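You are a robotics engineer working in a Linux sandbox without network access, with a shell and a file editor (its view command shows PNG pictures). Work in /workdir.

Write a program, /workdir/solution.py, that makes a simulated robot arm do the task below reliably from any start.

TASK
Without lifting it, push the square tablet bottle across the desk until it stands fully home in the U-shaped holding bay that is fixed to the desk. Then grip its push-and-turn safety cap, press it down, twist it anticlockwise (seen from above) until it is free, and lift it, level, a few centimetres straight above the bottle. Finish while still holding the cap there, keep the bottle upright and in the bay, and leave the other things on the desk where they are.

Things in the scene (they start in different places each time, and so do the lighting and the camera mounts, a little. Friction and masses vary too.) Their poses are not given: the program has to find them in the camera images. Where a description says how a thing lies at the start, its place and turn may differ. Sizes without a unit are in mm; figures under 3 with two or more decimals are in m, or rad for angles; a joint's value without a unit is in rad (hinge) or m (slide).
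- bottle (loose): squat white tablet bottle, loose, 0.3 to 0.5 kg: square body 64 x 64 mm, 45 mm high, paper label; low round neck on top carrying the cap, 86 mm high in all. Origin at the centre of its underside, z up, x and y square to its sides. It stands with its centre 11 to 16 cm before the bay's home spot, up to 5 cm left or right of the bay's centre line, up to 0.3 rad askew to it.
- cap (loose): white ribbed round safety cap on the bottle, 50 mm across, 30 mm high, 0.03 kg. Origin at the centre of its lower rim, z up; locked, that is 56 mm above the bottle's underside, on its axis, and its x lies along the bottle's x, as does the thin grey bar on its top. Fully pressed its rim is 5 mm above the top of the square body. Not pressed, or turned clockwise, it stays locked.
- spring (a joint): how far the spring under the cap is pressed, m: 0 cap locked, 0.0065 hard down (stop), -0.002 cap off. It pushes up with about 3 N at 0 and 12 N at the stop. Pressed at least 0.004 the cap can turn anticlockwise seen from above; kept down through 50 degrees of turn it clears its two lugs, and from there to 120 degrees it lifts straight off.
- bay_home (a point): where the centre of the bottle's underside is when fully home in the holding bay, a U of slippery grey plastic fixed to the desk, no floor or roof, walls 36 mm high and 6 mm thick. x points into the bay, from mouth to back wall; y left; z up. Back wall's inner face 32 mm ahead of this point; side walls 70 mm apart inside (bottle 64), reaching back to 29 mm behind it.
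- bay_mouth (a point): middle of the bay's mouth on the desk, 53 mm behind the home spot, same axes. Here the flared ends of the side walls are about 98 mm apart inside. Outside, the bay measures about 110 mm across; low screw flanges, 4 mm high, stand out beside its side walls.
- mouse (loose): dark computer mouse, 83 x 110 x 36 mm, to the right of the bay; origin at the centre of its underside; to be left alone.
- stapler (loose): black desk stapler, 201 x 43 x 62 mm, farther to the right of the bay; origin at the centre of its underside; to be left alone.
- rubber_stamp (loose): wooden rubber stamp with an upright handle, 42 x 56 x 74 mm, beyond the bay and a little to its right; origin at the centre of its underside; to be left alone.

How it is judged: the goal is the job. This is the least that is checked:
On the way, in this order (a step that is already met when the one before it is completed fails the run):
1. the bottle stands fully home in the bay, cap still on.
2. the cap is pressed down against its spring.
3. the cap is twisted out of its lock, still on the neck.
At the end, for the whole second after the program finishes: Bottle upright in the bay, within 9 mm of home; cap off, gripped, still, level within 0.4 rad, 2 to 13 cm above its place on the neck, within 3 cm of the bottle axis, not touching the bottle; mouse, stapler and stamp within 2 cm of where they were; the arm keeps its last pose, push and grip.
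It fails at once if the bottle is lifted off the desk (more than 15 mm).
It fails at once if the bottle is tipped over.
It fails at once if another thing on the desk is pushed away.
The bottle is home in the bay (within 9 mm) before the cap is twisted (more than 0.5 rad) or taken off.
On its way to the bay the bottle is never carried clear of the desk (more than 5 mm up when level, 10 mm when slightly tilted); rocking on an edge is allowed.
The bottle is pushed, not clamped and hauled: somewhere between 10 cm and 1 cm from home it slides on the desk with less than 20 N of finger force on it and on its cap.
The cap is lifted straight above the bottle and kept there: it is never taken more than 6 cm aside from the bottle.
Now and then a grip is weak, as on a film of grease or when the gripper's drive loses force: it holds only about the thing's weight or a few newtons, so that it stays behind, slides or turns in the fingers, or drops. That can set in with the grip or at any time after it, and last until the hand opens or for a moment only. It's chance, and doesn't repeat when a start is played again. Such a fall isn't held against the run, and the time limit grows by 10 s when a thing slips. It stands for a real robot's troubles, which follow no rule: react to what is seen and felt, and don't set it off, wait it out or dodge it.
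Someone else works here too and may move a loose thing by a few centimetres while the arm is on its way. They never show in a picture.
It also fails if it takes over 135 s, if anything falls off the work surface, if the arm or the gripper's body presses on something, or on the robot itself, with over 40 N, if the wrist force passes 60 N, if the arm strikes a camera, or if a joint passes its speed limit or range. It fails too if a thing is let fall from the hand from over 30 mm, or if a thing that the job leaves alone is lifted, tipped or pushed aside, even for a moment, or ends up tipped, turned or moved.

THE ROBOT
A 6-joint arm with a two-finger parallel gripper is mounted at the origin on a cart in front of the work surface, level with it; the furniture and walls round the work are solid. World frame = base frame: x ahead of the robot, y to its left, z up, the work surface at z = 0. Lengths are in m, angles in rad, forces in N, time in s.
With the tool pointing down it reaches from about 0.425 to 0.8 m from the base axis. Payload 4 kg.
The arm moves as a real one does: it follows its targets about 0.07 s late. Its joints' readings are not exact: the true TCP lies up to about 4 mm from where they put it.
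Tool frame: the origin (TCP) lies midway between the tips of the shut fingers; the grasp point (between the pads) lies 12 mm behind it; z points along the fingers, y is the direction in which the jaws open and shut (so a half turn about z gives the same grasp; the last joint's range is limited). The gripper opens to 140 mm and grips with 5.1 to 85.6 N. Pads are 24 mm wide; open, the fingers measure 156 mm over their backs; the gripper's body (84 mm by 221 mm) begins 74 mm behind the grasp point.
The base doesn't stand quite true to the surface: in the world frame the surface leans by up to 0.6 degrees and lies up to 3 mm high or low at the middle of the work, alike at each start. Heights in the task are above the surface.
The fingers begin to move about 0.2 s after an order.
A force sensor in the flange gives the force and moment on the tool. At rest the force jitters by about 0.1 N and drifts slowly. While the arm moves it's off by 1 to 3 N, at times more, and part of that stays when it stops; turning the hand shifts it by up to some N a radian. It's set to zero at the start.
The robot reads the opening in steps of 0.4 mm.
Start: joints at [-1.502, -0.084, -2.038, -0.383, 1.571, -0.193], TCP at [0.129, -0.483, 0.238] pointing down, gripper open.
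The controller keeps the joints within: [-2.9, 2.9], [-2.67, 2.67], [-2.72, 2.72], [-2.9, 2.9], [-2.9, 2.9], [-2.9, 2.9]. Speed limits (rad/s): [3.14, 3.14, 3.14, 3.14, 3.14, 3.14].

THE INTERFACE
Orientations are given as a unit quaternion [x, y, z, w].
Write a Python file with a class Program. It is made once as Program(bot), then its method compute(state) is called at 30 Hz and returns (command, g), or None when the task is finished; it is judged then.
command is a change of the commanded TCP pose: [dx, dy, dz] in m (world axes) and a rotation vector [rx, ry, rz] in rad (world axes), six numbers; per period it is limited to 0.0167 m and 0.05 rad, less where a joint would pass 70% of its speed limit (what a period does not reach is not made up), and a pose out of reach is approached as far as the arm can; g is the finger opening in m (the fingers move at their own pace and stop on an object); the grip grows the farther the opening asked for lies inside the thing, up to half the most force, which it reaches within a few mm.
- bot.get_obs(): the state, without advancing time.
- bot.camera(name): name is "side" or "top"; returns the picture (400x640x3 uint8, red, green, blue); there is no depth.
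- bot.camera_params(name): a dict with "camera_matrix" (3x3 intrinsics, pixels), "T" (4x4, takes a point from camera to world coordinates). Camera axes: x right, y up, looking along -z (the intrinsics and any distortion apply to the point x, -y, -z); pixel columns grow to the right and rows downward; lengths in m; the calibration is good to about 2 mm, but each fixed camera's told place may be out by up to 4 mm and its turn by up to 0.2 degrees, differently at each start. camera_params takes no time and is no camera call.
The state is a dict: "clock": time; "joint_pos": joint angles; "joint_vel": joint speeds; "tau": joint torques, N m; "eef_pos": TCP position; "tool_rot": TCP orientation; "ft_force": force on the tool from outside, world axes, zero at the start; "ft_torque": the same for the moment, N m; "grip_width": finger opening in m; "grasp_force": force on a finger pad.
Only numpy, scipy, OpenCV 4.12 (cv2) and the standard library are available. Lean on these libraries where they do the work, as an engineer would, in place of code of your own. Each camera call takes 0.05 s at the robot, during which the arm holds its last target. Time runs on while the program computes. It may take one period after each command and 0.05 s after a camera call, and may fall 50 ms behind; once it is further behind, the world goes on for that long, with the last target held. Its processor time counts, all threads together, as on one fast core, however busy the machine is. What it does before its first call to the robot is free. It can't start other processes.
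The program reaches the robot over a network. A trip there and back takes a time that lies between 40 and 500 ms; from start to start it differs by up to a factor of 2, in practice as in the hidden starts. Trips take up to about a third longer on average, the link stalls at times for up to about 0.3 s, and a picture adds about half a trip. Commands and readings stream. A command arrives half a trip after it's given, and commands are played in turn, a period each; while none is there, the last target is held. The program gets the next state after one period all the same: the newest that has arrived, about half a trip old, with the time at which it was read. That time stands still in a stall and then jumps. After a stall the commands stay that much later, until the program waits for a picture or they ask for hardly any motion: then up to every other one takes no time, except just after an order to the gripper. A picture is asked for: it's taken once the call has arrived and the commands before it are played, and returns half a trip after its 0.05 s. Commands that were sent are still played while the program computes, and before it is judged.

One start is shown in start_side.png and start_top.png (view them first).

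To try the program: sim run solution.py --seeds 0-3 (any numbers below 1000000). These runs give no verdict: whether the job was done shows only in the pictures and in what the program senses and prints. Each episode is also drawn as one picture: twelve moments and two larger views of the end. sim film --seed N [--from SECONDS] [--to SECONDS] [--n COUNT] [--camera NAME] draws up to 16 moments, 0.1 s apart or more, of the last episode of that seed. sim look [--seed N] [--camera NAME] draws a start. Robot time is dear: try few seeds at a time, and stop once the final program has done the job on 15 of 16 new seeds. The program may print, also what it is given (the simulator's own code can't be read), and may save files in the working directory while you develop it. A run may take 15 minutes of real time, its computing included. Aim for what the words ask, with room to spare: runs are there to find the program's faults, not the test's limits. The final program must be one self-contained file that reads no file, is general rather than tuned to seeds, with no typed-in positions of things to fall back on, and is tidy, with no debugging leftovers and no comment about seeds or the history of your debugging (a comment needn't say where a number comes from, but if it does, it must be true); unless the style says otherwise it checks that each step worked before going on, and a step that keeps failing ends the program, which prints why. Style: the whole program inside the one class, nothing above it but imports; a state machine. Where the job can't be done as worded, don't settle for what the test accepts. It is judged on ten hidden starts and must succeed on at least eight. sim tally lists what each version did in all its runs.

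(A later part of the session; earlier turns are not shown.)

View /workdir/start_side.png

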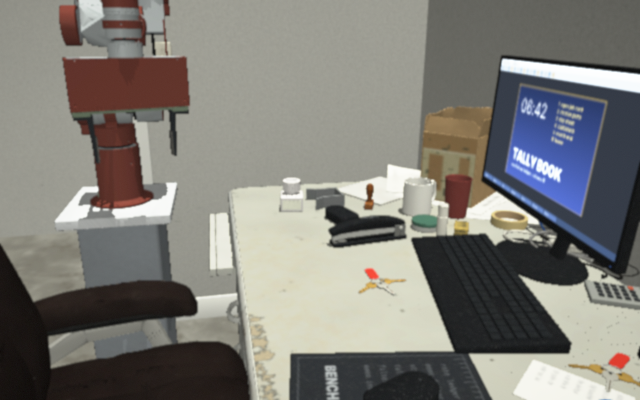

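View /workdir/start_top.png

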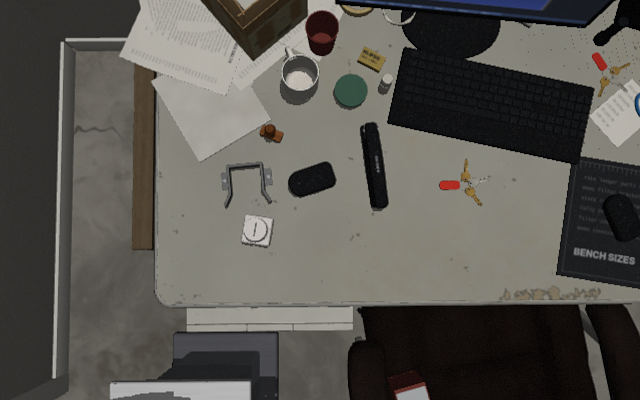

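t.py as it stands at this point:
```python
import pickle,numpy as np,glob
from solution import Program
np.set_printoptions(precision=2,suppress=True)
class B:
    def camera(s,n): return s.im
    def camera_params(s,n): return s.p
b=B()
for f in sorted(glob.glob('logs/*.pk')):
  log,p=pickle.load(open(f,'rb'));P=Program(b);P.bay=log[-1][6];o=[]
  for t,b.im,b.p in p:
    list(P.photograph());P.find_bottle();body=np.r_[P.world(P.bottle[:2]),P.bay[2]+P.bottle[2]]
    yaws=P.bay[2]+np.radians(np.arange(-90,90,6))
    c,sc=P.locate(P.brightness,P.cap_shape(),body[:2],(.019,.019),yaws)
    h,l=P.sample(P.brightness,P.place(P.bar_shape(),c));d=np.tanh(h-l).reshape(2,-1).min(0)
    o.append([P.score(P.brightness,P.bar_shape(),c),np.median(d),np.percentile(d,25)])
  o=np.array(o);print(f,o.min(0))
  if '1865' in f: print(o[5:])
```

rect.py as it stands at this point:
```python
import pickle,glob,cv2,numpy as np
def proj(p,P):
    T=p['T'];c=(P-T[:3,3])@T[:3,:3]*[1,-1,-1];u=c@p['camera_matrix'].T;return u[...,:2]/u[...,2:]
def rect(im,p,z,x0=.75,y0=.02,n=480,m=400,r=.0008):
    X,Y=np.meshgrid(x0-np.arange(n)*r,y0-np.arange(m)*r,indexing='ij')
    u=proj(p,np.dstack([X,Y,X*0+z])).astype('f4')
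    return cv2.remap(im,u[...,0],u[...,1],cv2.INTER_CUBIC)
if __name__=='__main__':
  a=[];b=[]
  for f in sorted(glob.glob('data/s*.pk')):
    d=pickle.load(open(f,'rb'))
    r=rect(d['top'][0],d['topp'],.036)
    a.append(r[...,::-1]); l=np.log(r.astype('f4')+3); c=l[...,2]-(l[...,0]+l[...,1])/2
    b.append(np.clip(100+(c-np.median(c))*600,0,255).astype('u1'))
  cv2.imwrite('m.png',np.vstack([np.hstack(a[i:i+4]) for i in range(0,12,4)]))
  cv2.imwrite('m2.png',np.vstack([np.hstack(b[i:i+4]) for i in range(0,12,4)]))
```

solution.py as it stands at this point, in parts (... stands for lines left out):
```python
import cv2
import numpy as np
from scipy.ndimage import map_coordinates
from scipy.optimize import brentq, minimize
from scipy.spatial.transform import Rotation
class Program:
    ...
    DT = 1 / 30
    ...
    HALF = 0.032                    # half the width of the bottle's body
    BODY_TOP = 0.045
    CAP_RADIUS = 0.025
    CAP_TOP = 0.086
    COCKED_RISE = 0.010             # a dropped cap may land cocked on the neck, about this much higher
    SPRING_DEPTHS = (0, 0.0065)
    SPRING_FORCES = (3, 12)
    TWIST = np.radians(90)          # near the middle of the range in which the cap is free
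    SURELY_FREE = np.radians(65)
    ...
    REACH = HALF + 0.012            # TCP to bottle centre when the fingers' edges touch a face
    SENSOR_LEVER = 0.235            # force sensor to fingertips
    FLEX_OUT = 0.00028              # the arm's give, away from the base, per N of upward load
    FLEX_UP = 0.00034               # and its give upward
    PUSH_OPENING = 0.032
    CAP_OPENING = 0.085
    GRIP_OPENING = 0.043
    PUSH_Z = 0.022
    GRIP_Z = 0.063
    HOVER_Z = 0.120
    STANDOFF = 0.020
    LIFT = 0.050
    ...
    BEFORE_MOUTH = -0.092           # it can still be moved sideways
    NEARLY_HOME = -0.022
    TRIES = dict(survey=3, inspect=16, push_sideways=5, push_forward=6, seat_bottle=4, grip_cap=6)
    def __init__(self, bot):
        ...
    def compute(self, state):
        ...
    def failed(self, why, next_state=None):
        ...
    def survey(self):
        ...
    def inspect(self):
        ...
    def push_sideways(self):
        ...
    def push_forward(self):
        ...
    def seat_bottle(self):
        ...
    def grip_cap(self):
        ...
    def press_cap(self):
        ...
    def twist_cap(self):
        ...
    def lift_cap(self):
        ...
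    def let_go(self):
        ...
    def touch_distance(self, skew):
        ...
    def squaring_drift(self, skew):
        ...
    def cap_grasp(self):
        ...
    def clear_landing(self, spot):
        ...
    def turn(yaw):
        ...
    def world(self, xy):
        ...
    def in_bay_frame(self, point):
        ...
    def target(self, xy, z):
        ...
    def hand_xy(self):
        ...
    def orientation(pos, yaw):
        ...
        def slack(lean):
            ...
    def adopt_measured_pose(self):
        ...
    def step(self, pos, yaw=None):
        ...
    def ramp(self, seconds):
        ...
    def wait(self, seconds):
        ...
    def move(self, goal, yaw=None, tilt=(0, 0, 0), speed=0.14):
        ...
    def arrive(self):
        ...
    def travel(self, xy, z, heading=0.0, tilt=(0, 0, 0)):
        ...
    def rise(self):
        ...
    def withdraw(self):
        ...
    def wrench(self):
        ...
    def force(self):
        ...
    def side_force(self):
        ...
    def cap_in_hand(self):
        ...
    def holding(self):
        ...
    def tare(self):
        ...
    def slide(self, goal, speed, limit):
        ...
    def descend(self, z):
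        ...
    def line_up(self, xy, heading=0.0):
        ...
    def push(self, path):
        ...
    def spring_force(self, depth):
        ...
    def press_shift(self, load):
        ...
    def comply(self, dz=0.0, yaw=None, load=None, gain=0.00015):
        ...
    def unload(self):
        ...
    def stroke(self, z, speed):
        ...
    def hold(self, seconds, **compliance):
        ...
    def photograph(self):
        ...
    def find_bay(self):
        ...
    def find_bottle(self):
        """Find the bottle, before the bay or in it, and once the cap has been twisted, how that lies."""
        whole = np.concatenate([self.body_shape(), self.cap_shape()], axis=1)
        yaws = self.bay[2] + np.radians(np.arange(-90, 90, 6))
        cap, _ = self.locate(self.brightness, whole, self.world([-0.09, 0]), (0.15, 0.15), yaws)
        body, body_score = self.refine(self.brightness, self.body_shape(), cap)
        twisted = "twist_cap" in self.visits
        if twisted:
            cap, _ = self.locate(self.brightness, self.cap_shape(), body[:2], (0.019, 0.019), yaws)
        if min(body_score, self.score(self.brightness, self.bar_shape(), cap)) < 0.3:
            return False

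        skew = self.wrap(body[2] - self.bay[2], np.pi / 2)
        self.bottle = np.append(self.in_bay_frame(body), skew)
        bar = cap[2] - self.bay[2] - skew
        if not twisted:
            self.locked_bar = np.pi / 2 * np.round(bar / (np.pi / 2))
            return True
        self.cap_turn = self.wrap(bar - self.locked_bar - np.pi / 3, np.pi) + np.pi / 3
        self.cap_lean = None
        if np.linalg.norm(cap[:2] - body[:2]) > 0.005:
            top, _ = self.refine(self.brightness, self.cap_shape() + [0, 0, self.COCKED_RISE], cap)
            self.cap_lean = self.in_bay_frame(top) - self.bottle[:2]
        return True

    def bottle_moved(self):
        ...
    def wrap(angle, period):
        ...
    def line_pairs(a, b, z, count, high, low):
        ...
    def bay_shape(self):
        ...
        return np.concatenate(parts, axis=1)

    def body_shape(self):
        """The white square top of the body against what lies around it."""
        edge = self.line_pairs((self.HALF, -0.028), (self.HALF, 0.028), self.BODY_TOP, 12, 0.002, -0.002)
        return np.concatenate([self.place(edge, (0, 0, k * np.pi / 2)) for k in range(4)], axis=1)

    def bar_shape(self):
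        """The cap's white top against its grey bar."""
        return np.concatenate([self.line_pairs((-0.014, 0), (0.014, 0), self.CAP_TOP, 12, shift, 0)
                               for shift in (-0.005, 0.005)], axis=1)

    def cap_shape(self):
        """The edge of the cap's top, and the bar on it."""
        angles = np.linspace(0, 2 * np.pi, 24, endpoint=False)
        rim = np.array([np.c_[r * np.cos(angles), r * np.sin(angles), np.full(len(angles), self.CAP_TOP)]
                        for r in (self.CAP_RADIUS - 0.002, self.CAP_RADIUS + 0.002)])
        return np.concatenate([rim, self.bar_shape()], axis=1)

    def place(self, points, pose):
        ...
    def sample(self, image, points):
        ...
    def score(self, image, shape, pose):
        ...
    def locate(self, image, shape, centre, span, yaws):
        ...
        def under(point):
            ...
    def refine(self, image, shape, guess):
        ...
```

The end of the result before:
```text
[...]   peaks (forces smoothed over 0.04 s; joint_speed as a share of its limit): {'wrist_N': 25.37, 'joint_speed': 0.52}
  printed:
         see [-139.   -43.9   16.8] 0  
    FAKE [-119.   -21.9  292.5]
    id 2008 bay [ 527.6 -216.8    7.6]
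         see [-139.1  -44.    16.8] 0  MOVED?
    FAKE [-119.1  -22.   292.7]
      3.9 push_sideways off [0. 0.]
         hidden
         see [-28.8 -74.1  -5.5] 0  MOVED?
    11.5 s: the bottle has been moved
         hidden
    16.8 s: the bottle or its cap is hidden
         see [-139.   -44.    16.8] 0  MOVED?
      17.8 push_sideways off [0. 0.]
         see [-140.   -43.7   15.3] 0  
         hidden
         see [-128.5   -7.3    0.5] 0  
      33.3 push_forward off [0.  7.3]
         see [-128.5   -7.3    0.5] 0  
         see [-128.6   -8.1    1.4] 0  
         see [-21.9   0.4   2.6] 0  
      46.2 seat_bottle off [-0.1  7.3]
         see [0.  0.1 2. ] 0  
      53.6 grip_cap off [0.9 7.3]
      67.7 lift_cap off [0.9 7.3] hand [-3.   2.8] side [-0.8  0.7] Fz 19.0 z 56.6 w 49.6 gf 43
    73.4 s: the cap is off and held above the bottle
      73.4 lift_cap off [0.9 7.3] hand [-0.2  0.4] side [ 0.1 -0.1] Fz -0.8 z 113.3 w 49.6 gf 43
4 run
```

```bash
cd /workdir; python3 - <<'E'
s=open('solution.py').read()
def rep(a,b):
    global s
    assert s.count(a)==1,(a,s.count(a)); s=s.replace(a,b)
rep('''        if min(body_score, self.score(self.brightness, self.bar_shape(), cap)) < 0.3:
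''','''        bar_score = min(self.score(self.brightness, self.bar_shape(side), cap) for side in (-1, 1))
        if body_score < 0.3 or bar_score < 0.25:
''')
rep('''    def bar_shape(self):
        """The cap's white top against its grey bar."""
        return np.concatenate([self.line_pairs((-0.014, 0), (0.014, 0), self.CAP_TOP, 12, shift, 0)
                               for shift in (-0.005, 0.005)], axis=1)
''','''    def bar_shape(self, side):
        """The cap's white top on one side of its grey bar, against the bar."""
        return self.line_pairs((-0.014, 0), (0.014, 0), self.CAP_TOP, 12, side * 0.005, 0)
''')
rep("[rim, self.bar_shape()]","[rim, self.bar_shape(-1), self.bar_shape(1)]")
open('solution.py','w').write(s)
E
cat > t.py <<'E'
import pickle,numpy as np,glob
from solution import Program
np.set_printoptions(precision=2,suppress=True,linewidth=200)
class B:
    def camera(s,n): return s.im
    def camera_params(s,n): return s.p
b=B()
for f in sorted(glob.glob('logs/*.pk')):
  log,p=pickle.load(open(f,'rb'));P=Program(b);P.bay=log[-1][6];o=[]
  tw=[l[1]['clock'] for l in log if l[0]=='twist_cap'][0]
  for t,b.im,b.p in p:
    if t>tw: break
    list(P.photograph())
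    whole = np.concatenate([P.body_shape(), P.cap_shape()], axis=1)
    c,sc=P.locate(P.brightness,whole,P.world([-0.09, 0]), (0.15, 0.15),P.bay[2]+np.radians(np.arange(-90,90,6)))
    o.append(min(P.score(P.brightness,P.bar_shape(s),c) for s in(-1,1)))
  print(f,np.array(o))
log,p=pickle.load(open('logs/2010.pk','rb'))
print([(round(l[1]['grip_width']*1e3,1),round(l[1]['grasp_force'])) for l in log[::4] if 44.5<l[1]['clock']<47.6])
E
python3 t.py
```

```text
logs/1189.pk [0.91 0.91 0.82 0.86]
logs/1190.pk [0.95 0.94 0.9  0.91]
logs/1304.pk [0.91 0.91 0.82 0.93 0.82]
logs/1305.pk [0.82 0.81 0.84 0.82 0.81]
logs/1307.pk [0.75 0.87 0.8  0.78 0.81]
logs/1308.pk [0.81 0.8  0.79 0.76 0.78]
logs/1440.pk [0.87 0.87 0.88 0.85 0.86]
logs/1441.pk [0.65 0.65 0.66 0.65 0.62]
logs/1442.pk [0.73 0.73 0.75 0.73 0.77]
logs/1445.pk [0.69 0.69 0.54 0.51 0.52]
logs/1527.pk [0.66 0.66 0.65 0.66 0.5  0.62]
logs/1528.pk [0.81 0.81 0.84 0.88 0.86]
logs/1529.pk [0.86 0.86 0.86 0.86 0.87]
logs/1531.pk [0.86 0.86 0.85 0.84 0.82]
logs/1559.pk [0.88 0.88 0.89 0.85 0.87]
logs/1567.pk [0.87 0.87 0.9  0.88 0.91]
logs/1575.pk [0.61 0.61 0.75 0.61 0.66]
logs/1578.pk [0.82 0.82 0.82 0.84 0.82]
logs/1675.pk [0.66 0.66 0.57 0.53 0.53 0.65]
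logs/1677.pk [0.88 0.88 0.89 0.84 0.89 0.89]
logs/1679.pk [0.87 0.86 0.89 0.88 0.91]
logs/1680.pk [0.81 0.81 0.83 0.89 0.85]
logs/1865.pk [0.87 0.84 0.9  0.88 0.92]
logs/1866.pk [0.75 0.87 0.81 0.79 0.8 ]
logs/1868.pk [0.82 0.81 0.84 0.81 0.8 ]
logs/1869.pk [0.81 0.81 0.83 0.87 0.86]
logs/2005.pk [ 0.77  0.77  0.77  0.77 -0.01  0.9   0.85  0.85  0.85  0.86  0.82]
logs/2007.pk [0.86 0.76 0.6  0.82 0.78 0.71 0.86 0.89]
logs/2008.pk [0.89 0.89 0.78 0.67 0.99 0.89 0.82 0.96 0.88 0.88 0.86 0.72 0.72]
logs/2010.pk [0.92 0.92 0.81 0.92 0.92 0.92 0.89 0.89 0.89 0.89 0.9  0.9 ]
[(49.6, 32), (50.0, 4), (50.0, 4), (50.0, 4), (50.0, 4), (50.0, 4), (50.0, 4), (50.0, 4), (50.0, 4), (50.0, 4), (50.0, 4), (50.0, 4), (50.0, 4), (50.0, 4), (50.0, 4), (50.0, 4), (50.0, 4), (50.0, 4), (50.0, 4), (50.0, 4), (50.0, 4), (50.7, 0), (74.1, 0)]
```

```bash
cd /workdir; cat > t.py <<'E'
import pickle,numpy as np,glob,cv2
from solution import Program
from rect import proj
class B:
    def camera(s,n): return s.im
    def camera_params(s,n): return s.p
b=B();out=[]
for f,ks in (('2005',(3,4,5)),('2008',(2,3,4,6,7))):
  log,p=pickle.load(open('logs/%s.pk'%f,'rb'));P=Program(b);P.bay=log[-1][6]
  for k in ks:
    t,b.im,b.p=p[k]
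    list(P.photograph())
    whole = np.concatenate([P.body_shape(), P.cap_shape()], axis=1)
    c,sc=P.locate(P.brightness,whole,P.world([-0.09, 0]), (0.15, 0.15),P.bay[2]+np.radians(np.arange(-90,90,6)))
    body,bs=P.refine(P.brightness,P.body_shape(),c)
    print(f,k,sc,bs,P.score(P.brightness,P.body_shape(),c),P.find_bottle())
    big=cv2.resize(b.im,None,fx=3,fy=3,interpolation=cv2.INTER_CUBIC)
    for u in proj(b.p,P.place(whole[1],c)): cv2.circle(big,tuple(np.rint(u*3+1).astype(int).tolist()),1,(0,255,0),-1)
    u=(proj(b.p,np.r_[P.world([-.1,0]),.03])*3).astype(int);out.append(big[u[1]-230:u[1]+230,u[0]-220:u[0]+220,::-1])
cv2.imwrite('m.png',np.vstack([np.hstack(out[i:i+4]) for i in (0,4)]))
E
python3 t.py
```

View /workdir/m.png

```text
2005 3 0.6151250004768372 0.6475456357002258 0.6454856 True
2005 4 0.4375724792480469 0.7286803126335144 0.7194581 False
2005 5 0.38296079635620117 0.2640453279018402 0.2640288 False
2008 2 0.41161397099494934 0.2802926301956177 0.24091332 False
2008 3 0.3941468298435211 0.3610864579677582 0.34649515 True
2008 4 0.3698522746562958 0.23071904480457306 0.21818392 False
2008 6 0.5973367094993591 0.5256879329681396 0.5255912 True
2008 7 0.42523226141929626 0.29999592900276184 0.2997972 False
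```

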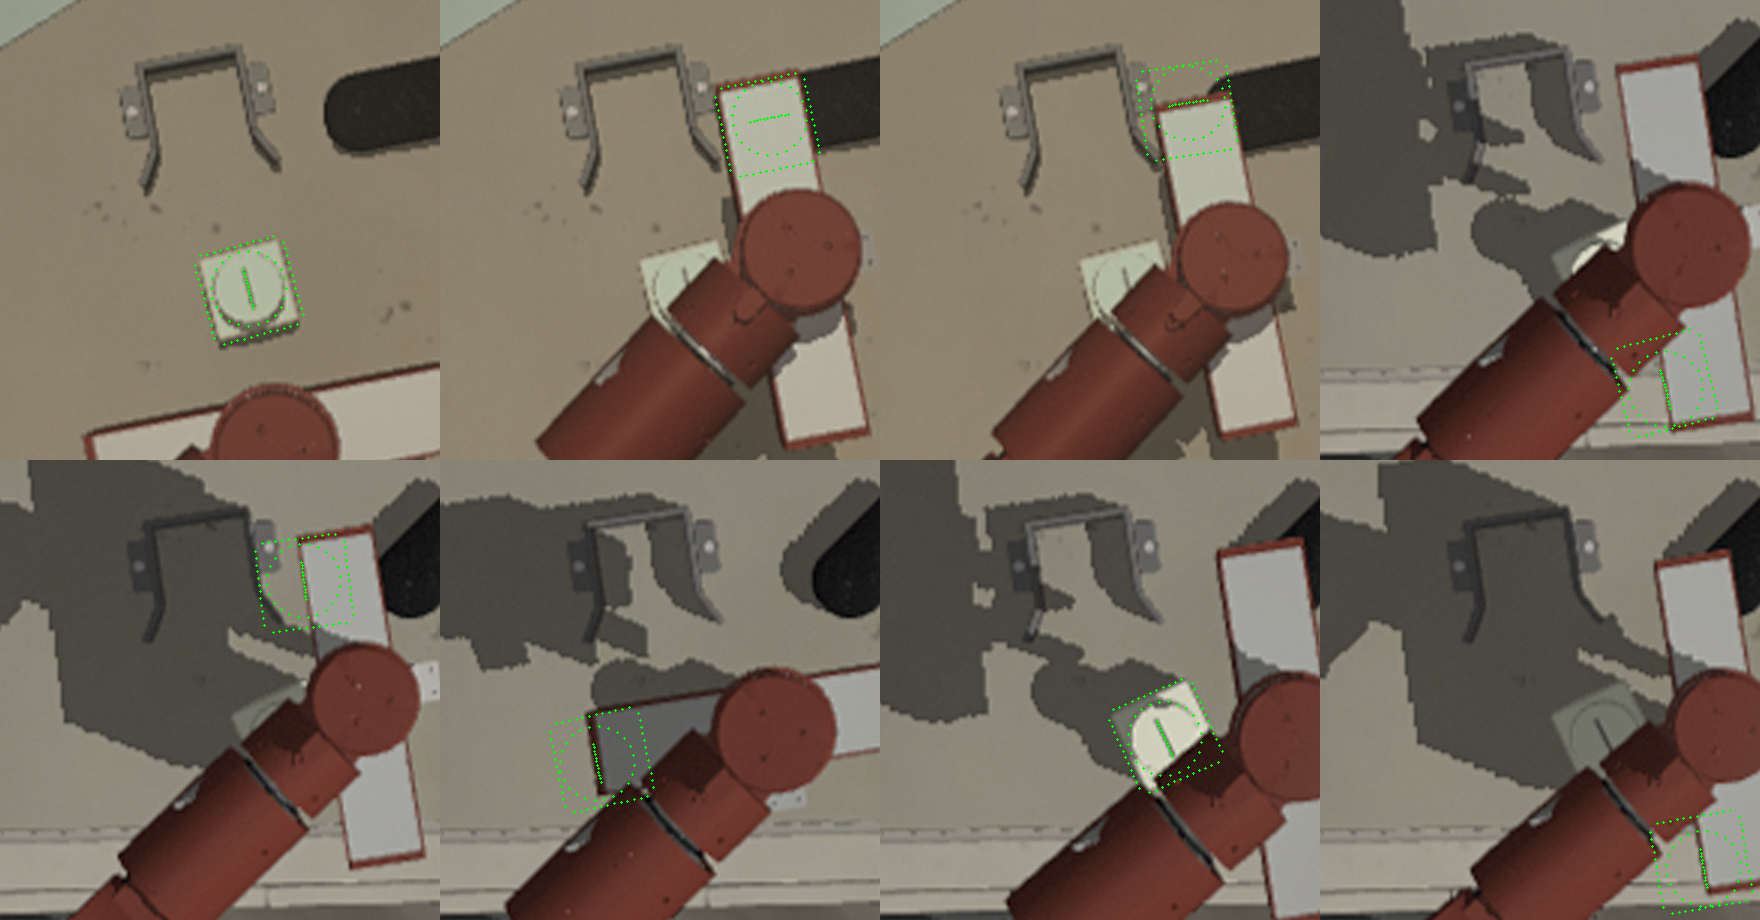

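```bash
cd /workdir; python3 - <<'E'
s=open('solution.py').read()
def rep(a,b):
    global s
    assert s.count(a)==1,(a,s.count(a)); s=s.replace(a,b)
rep('''        if body_score < 0.3 or bar_score < 0.25:
            return False
''','''        bar_points = self.place(self.bar_shape(1)[1], cap)
        red, green = (self.sample(self.picture[..., k], bar_points).mean() for k in (0, 1))
        on_arm = red > 1.3 * green      # the hand's red trim can look like the bar
        if body_score < 0.42 or bar_score < 0.25 or on_arm:
            return False
''')
open('solution.py','w').write(s)
E
cat > t.py <<'E'
import pickle,numpy as np,glob
from solution import Program
np.set_printoptions(precision=2,suppress=True,linewidth=200)
class B:
    def camera(s,n): return s.im
    def camera_params(s,n): return s.p
b=B()
for f in sorted(glob.glob('logs/*.pk')):
  log,p=pickle.load(open(f,'rb'));P=Program(b);P.bay=log[-1][6];o=[]
  tw=[l[1]['clock'] for l in log if l[0]=='twist_cap'][0]
  for t,b.im,b.p in p:
    if t>tw: break
    list(P.photograph())
    whole = np.concatenate([P.body_shape(), P.cap_shape()], axis=1)
    c,sc=P.locate(P.brightness,whole,P.world([-0.09, 0]), (0.15, 0.15),P.bay[2]+np.radians(np.arange(-90,90,6)))
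    r,g=(P.sample(P.picture[...,k],P.place(P.bar_shape(1)[1],c)).mean() for k in(0,1))
    o.append(r/g*(1 if P.find_bottle() else -1))
  print(f,np.array(o))
E
python3 t.py; sed -n 1,330p solution.py
```

```text
logs/1189.pk [1.02 1.02 1.02 1.02]
logs/1190.pk [1.01 1.01 1.   1.01]
logs/1304.pk [1.02 1.02 1.02 1.02 1.03]
logs/1305.pk [1.03 1.03 1.04 1.04 1.04]
logs/1307.pk [1.02 1.01 1.01 1.01 1.01]
logs/1308.pk [1.01 1.01 1.01 1.01 1.02]
logs/1440.pk [0.98 0.98 0.99 0.99 0.99]
logs/1441.pk [1. 1. 1. 1. 1.]
logs/1442.pk [1.03 1.03 1.03 1.03 1.04]
logs/1445.pk [1.04 1.04 1.03 1.03 1.02]
logs/1527.pk [1.02 1.02 1.02 1.02 1.01 1.02]
logs/1528.pk [1.05 1.05 1.06 1.07 1.07]
logs/1529.pk [1.02 1.01 1.01 1.02 1.01]
logs/1531.pk [0.98 0.98 0.98 0.98 0.98]
logs/1559.pk [1.01 1.01 1.01 1.   1.01]
logs/1567.pk [1.02 1.02 1.02 1.02 1.03]
logs/1575.pk [1.01 1.01 1.02 1.01 1.02]
logs/1578.pk [1.   1.   0.99 0.99 0.99]
logs/1675.pk [1.02 1.03 1.01 1.02 1.02 1.03]
logs/1677.pk [1.01 1.01 1.01 1.   1.01 1.01]
logs/1679.pk [1.02 1.02 1.02 1.02 1.02]
logs/1680.pk [1.05 1.05 1.06 1.07 1.07]
logs/1865.pk [1.02 1.02 1.02 1.02 1.03]
logs/1866.pk [1.02 1.01 1.01 1.01 1.01]
logs/1868.pk [1.03 1.03 1.04 1.04 1.03]
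logs/1869.pk [1.05 1.05 1.06 1.07 1.07]
logs/2005.pk [ 1.02  1.01  1.02  1.02 -0.99 -1.79  1.03  1.03  1.03  1.03  1.04]
logs/2007.pk [ 1.05  1.05 -1.07  1.05  1.05  1.05  1.05  1.05]
logs/2008.pk [ 1.01  1.01 -1.25 -1.27 -1.94  1.01  1.01 -1.37  1.01  1.01  1.    1.    1.  ]
logs/2010.pk [1.02 1.02 1.02 1.02 1.02 1.02 1.02 1.02 1.02 1.01 1.01 1.01]
import cv2
import numpy as np
from scipy.ndimage import map_coordinates
from scipy.optimize import brentq, minimize
from scipy.spatial.transform import Rotation


class Program:
    """Pushes the bottle into its bay, then presses, twists and lifts off the safety cap.

    A state machine: each state is a generator that yields one command per period and returns
    the next state. Planar poses are (x, y, yaw); the "bay frame" has its origin at the home spot.

        survey -> inspect -> push_sideways | push_forward | seat_bottle -> inspect
                  inspect -> grip_cap -> press_cap -> twist_cap -> lift_cap -> finished
        a cap step that fails -> let_go -> inspect
    """

    DT = 1 / 30

    # The things (m, N, rad)
    HALF = 0.032                    # half the width of the bottle's body
    BODY_TOP = 0.045
    CAP_RADIUS = 0.025
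    CAP_TOP = 0.086
    COCKED_RISE = 0.010             # a dropped cap may land cocked on the neck, about this much higher
    SPRING_DEPTHS = (0, 0.0065)
    SPRING_FORCES = (3, 12)
    TWIST = np.radians(90)          # near the middle of the range in which the cap is free
    SURELY_FREE = np.radians(65)

    # The hand (m)
    REACH = HALF + 0.012            # TCP to bottle centre when the fingers' edges touch a face
    SENSOR_LEVER = 0.235            # force sensor to fingertips
    FLEX_OUT = 0.00028              # the arm's give, away from the base, per N of upward load
    FLEX_UP = 0.00034               # and its give upward
    PUSH_OPENING = 0.032
    CAP_OPENING = 0.085
    GRIP_OPENING = 0.043
    PUSH_Z = 0.022
    GRIP_Z = 0.063
    HOVER_Z = 0.120
    STANDOFF = 0.020
    LIFT = 0.050

    # Stations of the bottle's centre along the bay's x (m)
    BEFORE_MOUTH = -0.092           # it can still be moved sideways
    NEARLY_HOME = -0.022

    TRIES = dict(survey=3, inspect=16, push_sideways=5, push_forward=6, seat_bottle=4, grip_cap=6)

    def __init__(self, bot):
        self.bot = bot
        self.obs = None
        self.pos = self.rot = self.yaw = None       # commanded TCP pose
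        self.tilt = np.zeros(3)                     # and its tilt from upright, a rotation vector
        self.opening = self.PUSH_OPENING
        self.wrench_zero = np.zeros(6)
        self.camera = self.picture = self.brightness = self.blueness = None
        self.bay = None                             # world pose of the home spot
        self.bottle = None                          # bay frame; yaw is its skew to the bay
        self.locked_bar = 0.0                       # direction of the locked cap's bar, less the skew
        self.cap_turn = 0.0                         # turn of the cap on the bottle
        self.cap_lean = None                        # shift of the top of a cap that lies cocked
        self.offset = np.zeros(2)                   # the arm's reading of a place minus the camera's
        self.doubt = np.full(2, 0.013)              # how far that offset may be out
        self.pushed_axis = None                     # axis of a push whose result is yet to be seen
        self.seated = False                         # the bottle has been felt against the back wall
        self.grip_z = None                          # TCP height at which the cap was gripped
        self.load = 0.0                             # force that the target is set to press with
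        self.misses = 0                             # pictures in a row without the bottle
        self.trouble = "no progress"
        self.visits = {}
        self.state = self.survey()

    def compute(self, state):
        self.obs = state
        while True:
            try:
                return next(self.state), self.opening
            except StopIteration as finished:
                following = finished.value
            if following is None:
                return None
            name = following.__name__
            self.visits[name] = self.visits.get(name, 0) + 1
            if self.visits[name] > self.TRIES.get(name, np.inf):
                print(f"Giving up at {name}: {self.trouble}")
                return None
            self.state = following()

    def failed(self, why, next_state=None):
        self.trouble = why
        print(f"{self.obs['clock']:.1f} s: {why}")
        return next_state

    # ------------------------------------------------------------------ states: the bottle

    def survey(self):
        """Find the bay and the bottle while the arm is out of the picture."""
        yield from self.photograph()
        self.adopt_measured_pose()
        if not self.find_bay():
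            return self.failed("the bay is not to be seen", self.survey)
        if not self.find_bottle():
            return self.failed("the bottle is not to be seen", self.survey)
        yield from self.withdraw()
        return self.inspect

    def inspect(self):
        """Look at the bottle from behind it and choose the next step."""
        yield from self.wait(0.2)
        yield from self.photograph()
        if np.linalg.norm(self.obs["eef_pos"] - self.pos) > 0.003:
            self.adopt_measured_pose()
        expected = self.bottle
        if not self.find_bottle():
            self.misses += 1
            if self.misses == 3:
                return self.failed("giving up: no bottle with its cap is to be seen")
            yield from self.rise()
            yield from self.travel(expected[:2] + [-0.06, 0.10 * (1 + self.misses)], self.HOVER_Z + 0.04)
            return self.failed("the bottle or its cap is hidden", self.inspect)
        self.misses = 0

        # A push leaves the bottle against the fingers, which ties the camera to the arm.
        x, y, skew = self.bottle
        axis, self.pushed_axis = self.pushed_axis, None
        if axis is not None and abs(skew) < 0.06:
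            error = expected[axis] - self.bottle[axis]
            if abs(error) < self.doubt[axis]:
                self.offset[axis] += error
                self.doubt[axis] = 0.003

        if self.seated and x > -0.005 and abs(y) < 0.008:
            return self.grip_cap
        self.seated = False
        self.opening = self.PUSH_OPENING
        if x > self.NEARLY_HOME - 0.015 and abs(y) < 0.008:
            return self.seat_bottle
        if x < self.BEFORE_MOUTH + 0.012 and abs(y - self.squaring_drift(skew)) > 0.012:
            return self.push_sideways
        return self.push_forward

    def push_sideways(self):
        """Push on a side face with both fingers until the bottle is on the bay's centre line."""
        x, y, skew = self.bottle
        side = np.sign(y)
        touch = np.array([x - side * 0.75 * self.squaring_drift(skew), y + side * self.touch_distance(skew)])
        landing = self.clear_landing(touch + [0, side * self.STANDOFF])
        near = touch + [0, side * 0.008]
        retreat = np.clip(touch[0] - self.BEFORE_MOUTH + 0.010, 0, 0.4 * abs(y))
        end = np.array([touch[0] - retreat, side * self.REACH])

        if (yield from self.line_up(landing, heading=-side * np.pi / 2)):
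            if (yield from self.push([near, end] if landing[0] < touch[0] else [end])):
                self.pushed_axis = 1
            reached = self.hand_xy()
            self.bottle = np.array([reached[0], reached[1] - side * self.REACH, 0])
            yield from self.move(self.target(reached + [0, side * 0.012], self.PUSH_Z), speed=0.06)
        yield from self.withdraw()
        return self.inspect

    def push_forward(self):
        """Push on the rear face with both fingers: square a skew bottle, or take it into the bay."""
        x, y, skew = self.bottle
        drift = self.squaring_drift(skew)
        touch = np.array([x - self.touch_distance(skew), y - 0.75 * drift])
        squaring = abs(skew) > 0.12 and x < self.BEFORE_MOUTH - 0.010
        # The bottle follows the fingers sideways, so its error is taken out before the walls narrow.
        lined_up = self.BEFORE_MOUTH if squaring else np.clip(x + 0.025, -0.065, self.NEARLY_HOME)
        most = 0.35 * abs(lined_up - x)
        lane = touch[1] - np.clip(y - drift, -most, most)
        path = [touch, [lined_up - self.REACH, lane]]
        if not squaring:
            path.append([self.NEARLY_HOME - self.REACH, lane])

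        if not (yield from self.line_up(touch - [self.STANDOFF, 0])):
            yield from self.withdraw()
            return self.inspect
        if (yield from self.push(path)) and not squaring:
            self.pushed_axis = 0
        reached = self.hand_xy()
        self.bottle = np.array([reached[0] + self.REACH, reached[1], 0])
        yield from self.move(self.target(reached - [0.035, 0], self.PUSH_Z), speed=0.08)
        return self.inspect

    def seat_bottle(self):
        """Push the last stretch, creeping until the back wall is felt."""
        x, y, _ = self.bottle
        if (yield from self.line_up(np.array([x - self.REACH - self.STANDOFF, y]))):
            if (yield from self.push([[-self.doubt[0] - self.REACH, y]])):
                beyond = self.target([self.doubt[0] + 0.002 - self.REACH, y], self.PUSH_Z)
                self.seated = not (yield from self.slide(beyond, 0.0015, 7))
                if not self.seated:
                    self.doubt[0] = 0.013
                    self.failed("the back wall was not felt")
            reached = self.in_bay_frame(self.obs["eef_pos"]) - self.offset
            self.bottle = np.array([reached[0] + self.REACH, reached[1], 0])
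            self.pushed_axis = 0 if self.seated else None
            yield from self.move(self.target(reached - [0.035, 0], self.PUSH_Z), speed=0.08)
        else:
            yield from self.withdraw()
        return self.inspect

    # ------------------------------------------------------------------ states: the cap

    def grip_cap(self):
        """Close slowly on the cap, giving way sideways so that the hand centres on it."""
        self.opening = self.CAP_OPENING
        xy, z, heading, tilt = self.cap_grasp()
        yield from self.rise()
        yield from self.travel(xy, self.HOVER_Z, heading, tilt)
        if not (yield from self.descend(z)):
            return self.let_go
        self.grip_z = self.pos[2]
        self.opening = 2 * (self.CAP_RADIUS + min(self.doubt[1] + 0.001, 0.010))
        yield from self.wait(0.3)

        until = self.obs["clock"] + 10
        while self.opening > 2 * self.CAP_RADIUS - 0.001:
            if self.obs["clock"] > until:
                return self.failed("the hand does not centre on the cap", self.let_go)
            if np.linalg.norm(self.side_force()) < 3:
                self.opening -= 0.006 * self.DT
            yield self.comply(gain=0.0005)
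        self.opening = self.GRIP_OPENING
        yield from self.hold(1.2, gain=0.0003)
        until = self.obs["clock"] + 2
        while abs(self.side_force()[1]) > 1.5 and self.obs["clock"] < until:
            yield self.comply(gain=0.0003)
        if not self.cap_in_hand():
            return self.failed("there is no cap on the neck", self.let_go)
        if not self.holding():
            return self.failed("the grip on the cap is not firm", self.let_go)
        if self.cap_lean is not None:
            return self.lift_cap
        self.offset[1] += self.hand_xy()[1] - self.bottle[1]
        self.doubt[1] = 0.003
        return self.lift_cap if self.cap_turn > self.SURELY_FREE else self.press_cap

    def press_cap(self):
        """Press the cap down until more than the spring's full force shows that it is on its stop."""
        while self.force()[2] < 14:
            depth = self.grip_z - self.obs["eef_pos"][2]
            slipping = depth > 0.003 and self.force()[2] < 0.5 * self.spring_force(depth)
            if slipping or self.load > 24:
                return self.failed("the fingers slid down the cap", self.let_go)
            yield self.comply(load=self.load + (6 if self.load < 12 else 2.5) * self.DT)
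        return self.twist_cap

    def twist_cap(self):
        """Turn the cap anticlockwise; the spring's push shows that it is still held down."""
        start, turn = self.yaw, self.TWIST - self.cap_turn
        for share in np.append(self.ramp(turn / 0.55), np.ones(24)):
            if self.force()[2] < 7.5:
                return self.failed("the cap slipped while being turned", self.let_go)
            if np.linalg.norm(self.force()) > 35:
                return self.failed("the cap jams", self.let_go)
            yield self.comply(yaw=start + share * turn)
        return self.lift_cap

    def lift_cap(self):
        """Ease the cap off the neck, checking by weight that the bottle stays behind, then lift it."""
        yield from self.unload()
        for height in (0.008, 0.017):
            yield from self.stroke(self.grip_z + height, 0.012)
            yield from self.arrive()
            weight = -(yield from self.hold(0.4))
            if weight > 1.9:
                return self.failed("the bottle hangs on the cap", self.let_go)
            if not self.holding():
                return self.failed("the grip on the cap has gone", self.let_go)
        yield from self.move([*self.pos[:2], self.grip_z + self.LIFT], speed=0.04)
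        yield from self.arrive()
        yield from self.wait(0.4)
        if not self.holding():
            return self.failed("the grip on the cap has gone", self.let_go)
        print(f"{self.obs['clock']:.1f} s: the cap is off and held above the bottle")
        return None

    def let_go(self):
        """Bring the cap back to rest on the neck, open the hand and get out of the camera's way."""
        yield from self.unload()
        if self.grip_z is not None and self.pos[2] > self.grip_z + 0.003:
            yield from self.wait(0.4)
            until = self.obs["clock"] + 8
            while self.cap_in_hand() and self.force()[2] < 3 and self.obs["clock"] < until:
                height = self.pos[2] - self.grip_z
                if height < 0.002:
                    break
                yield self.comply(dz=-(0.02 if height > 0.03 else 0.008) * self.DT)
        self.grip_z = None
        self.opening = self.CAP_OPENING
        yield from self.wait(0.7)
        yield from self.withdraw()
        return self.inspect

    # ----------------------------------------------------------------------- geometry

    def touch_distance(self, skew):
        """Distance from TCP to bottle centre at which the first finger meets a skew face."""
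        finger_span = self.PUSH_OPENING / 2 + 0.008
        return self.REACH + self.HALF * (1 / np.cos(skew) - 1) + finger_span * abs(np.tan(skew))

    def squaring_drift(self, skew):
        """How far to the right the bottle's centre swings as it pivots square on one finger."""
        return self.HALF * np.sin(skew)

    def cap_grasp(self):
        """Place, height, heading and tilt of the grip; a cocked cap is gripped across its lean."""
        if self.cap_lean is None:
            return self.bottle[:2], self.GRIP_Z, 0.0, np.zeros(3)
        heading = np.arctan2(self.cap_lean[1], self.cap_lean[0])
        axis = np.append(self.turn(self.bay[2] + heading)[:, 1], 0)
        angle = min(np.linalg.norm(self.cap_lean) / 0.028, 0.45)
        return self.bottle[:2], self.GRIP_Z + self.COCKED_RISE, self.wrap(heading, np.pi), angle * axis

    def clear_landing(self, spot):
        """The spot, moved back from the bay until the fingers keep clear of dark things."""
        footprint = np.stack(np.meshgrid(np.linspace(-0.036, 0.036, 19), np.linspace(-0.024, 0.024, 13),
                                         [0.02]), -1).reshape(-1, 3)
        level = self.picture.max(axis=2)
        desk = np.median(self.sample(level, self.place(footprint * [4, 4, 1], self.bay)))
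        dark = (level < 0.4 * desk) & (np.ptp(self.picture, axis=2) < 20)
        dark = cv2.morphologyEx(dark.astype(np.uint8), cv2.MORPH_OPEN, np.ones((9, 9), np.uint8))
        for back in np.arange(0, 0.05, 0.005):
            landing = spot - [back, 0]
            if not self.sample(dark, self.place(footprint + [*landing, 0], self.bay)).any():
                break
```

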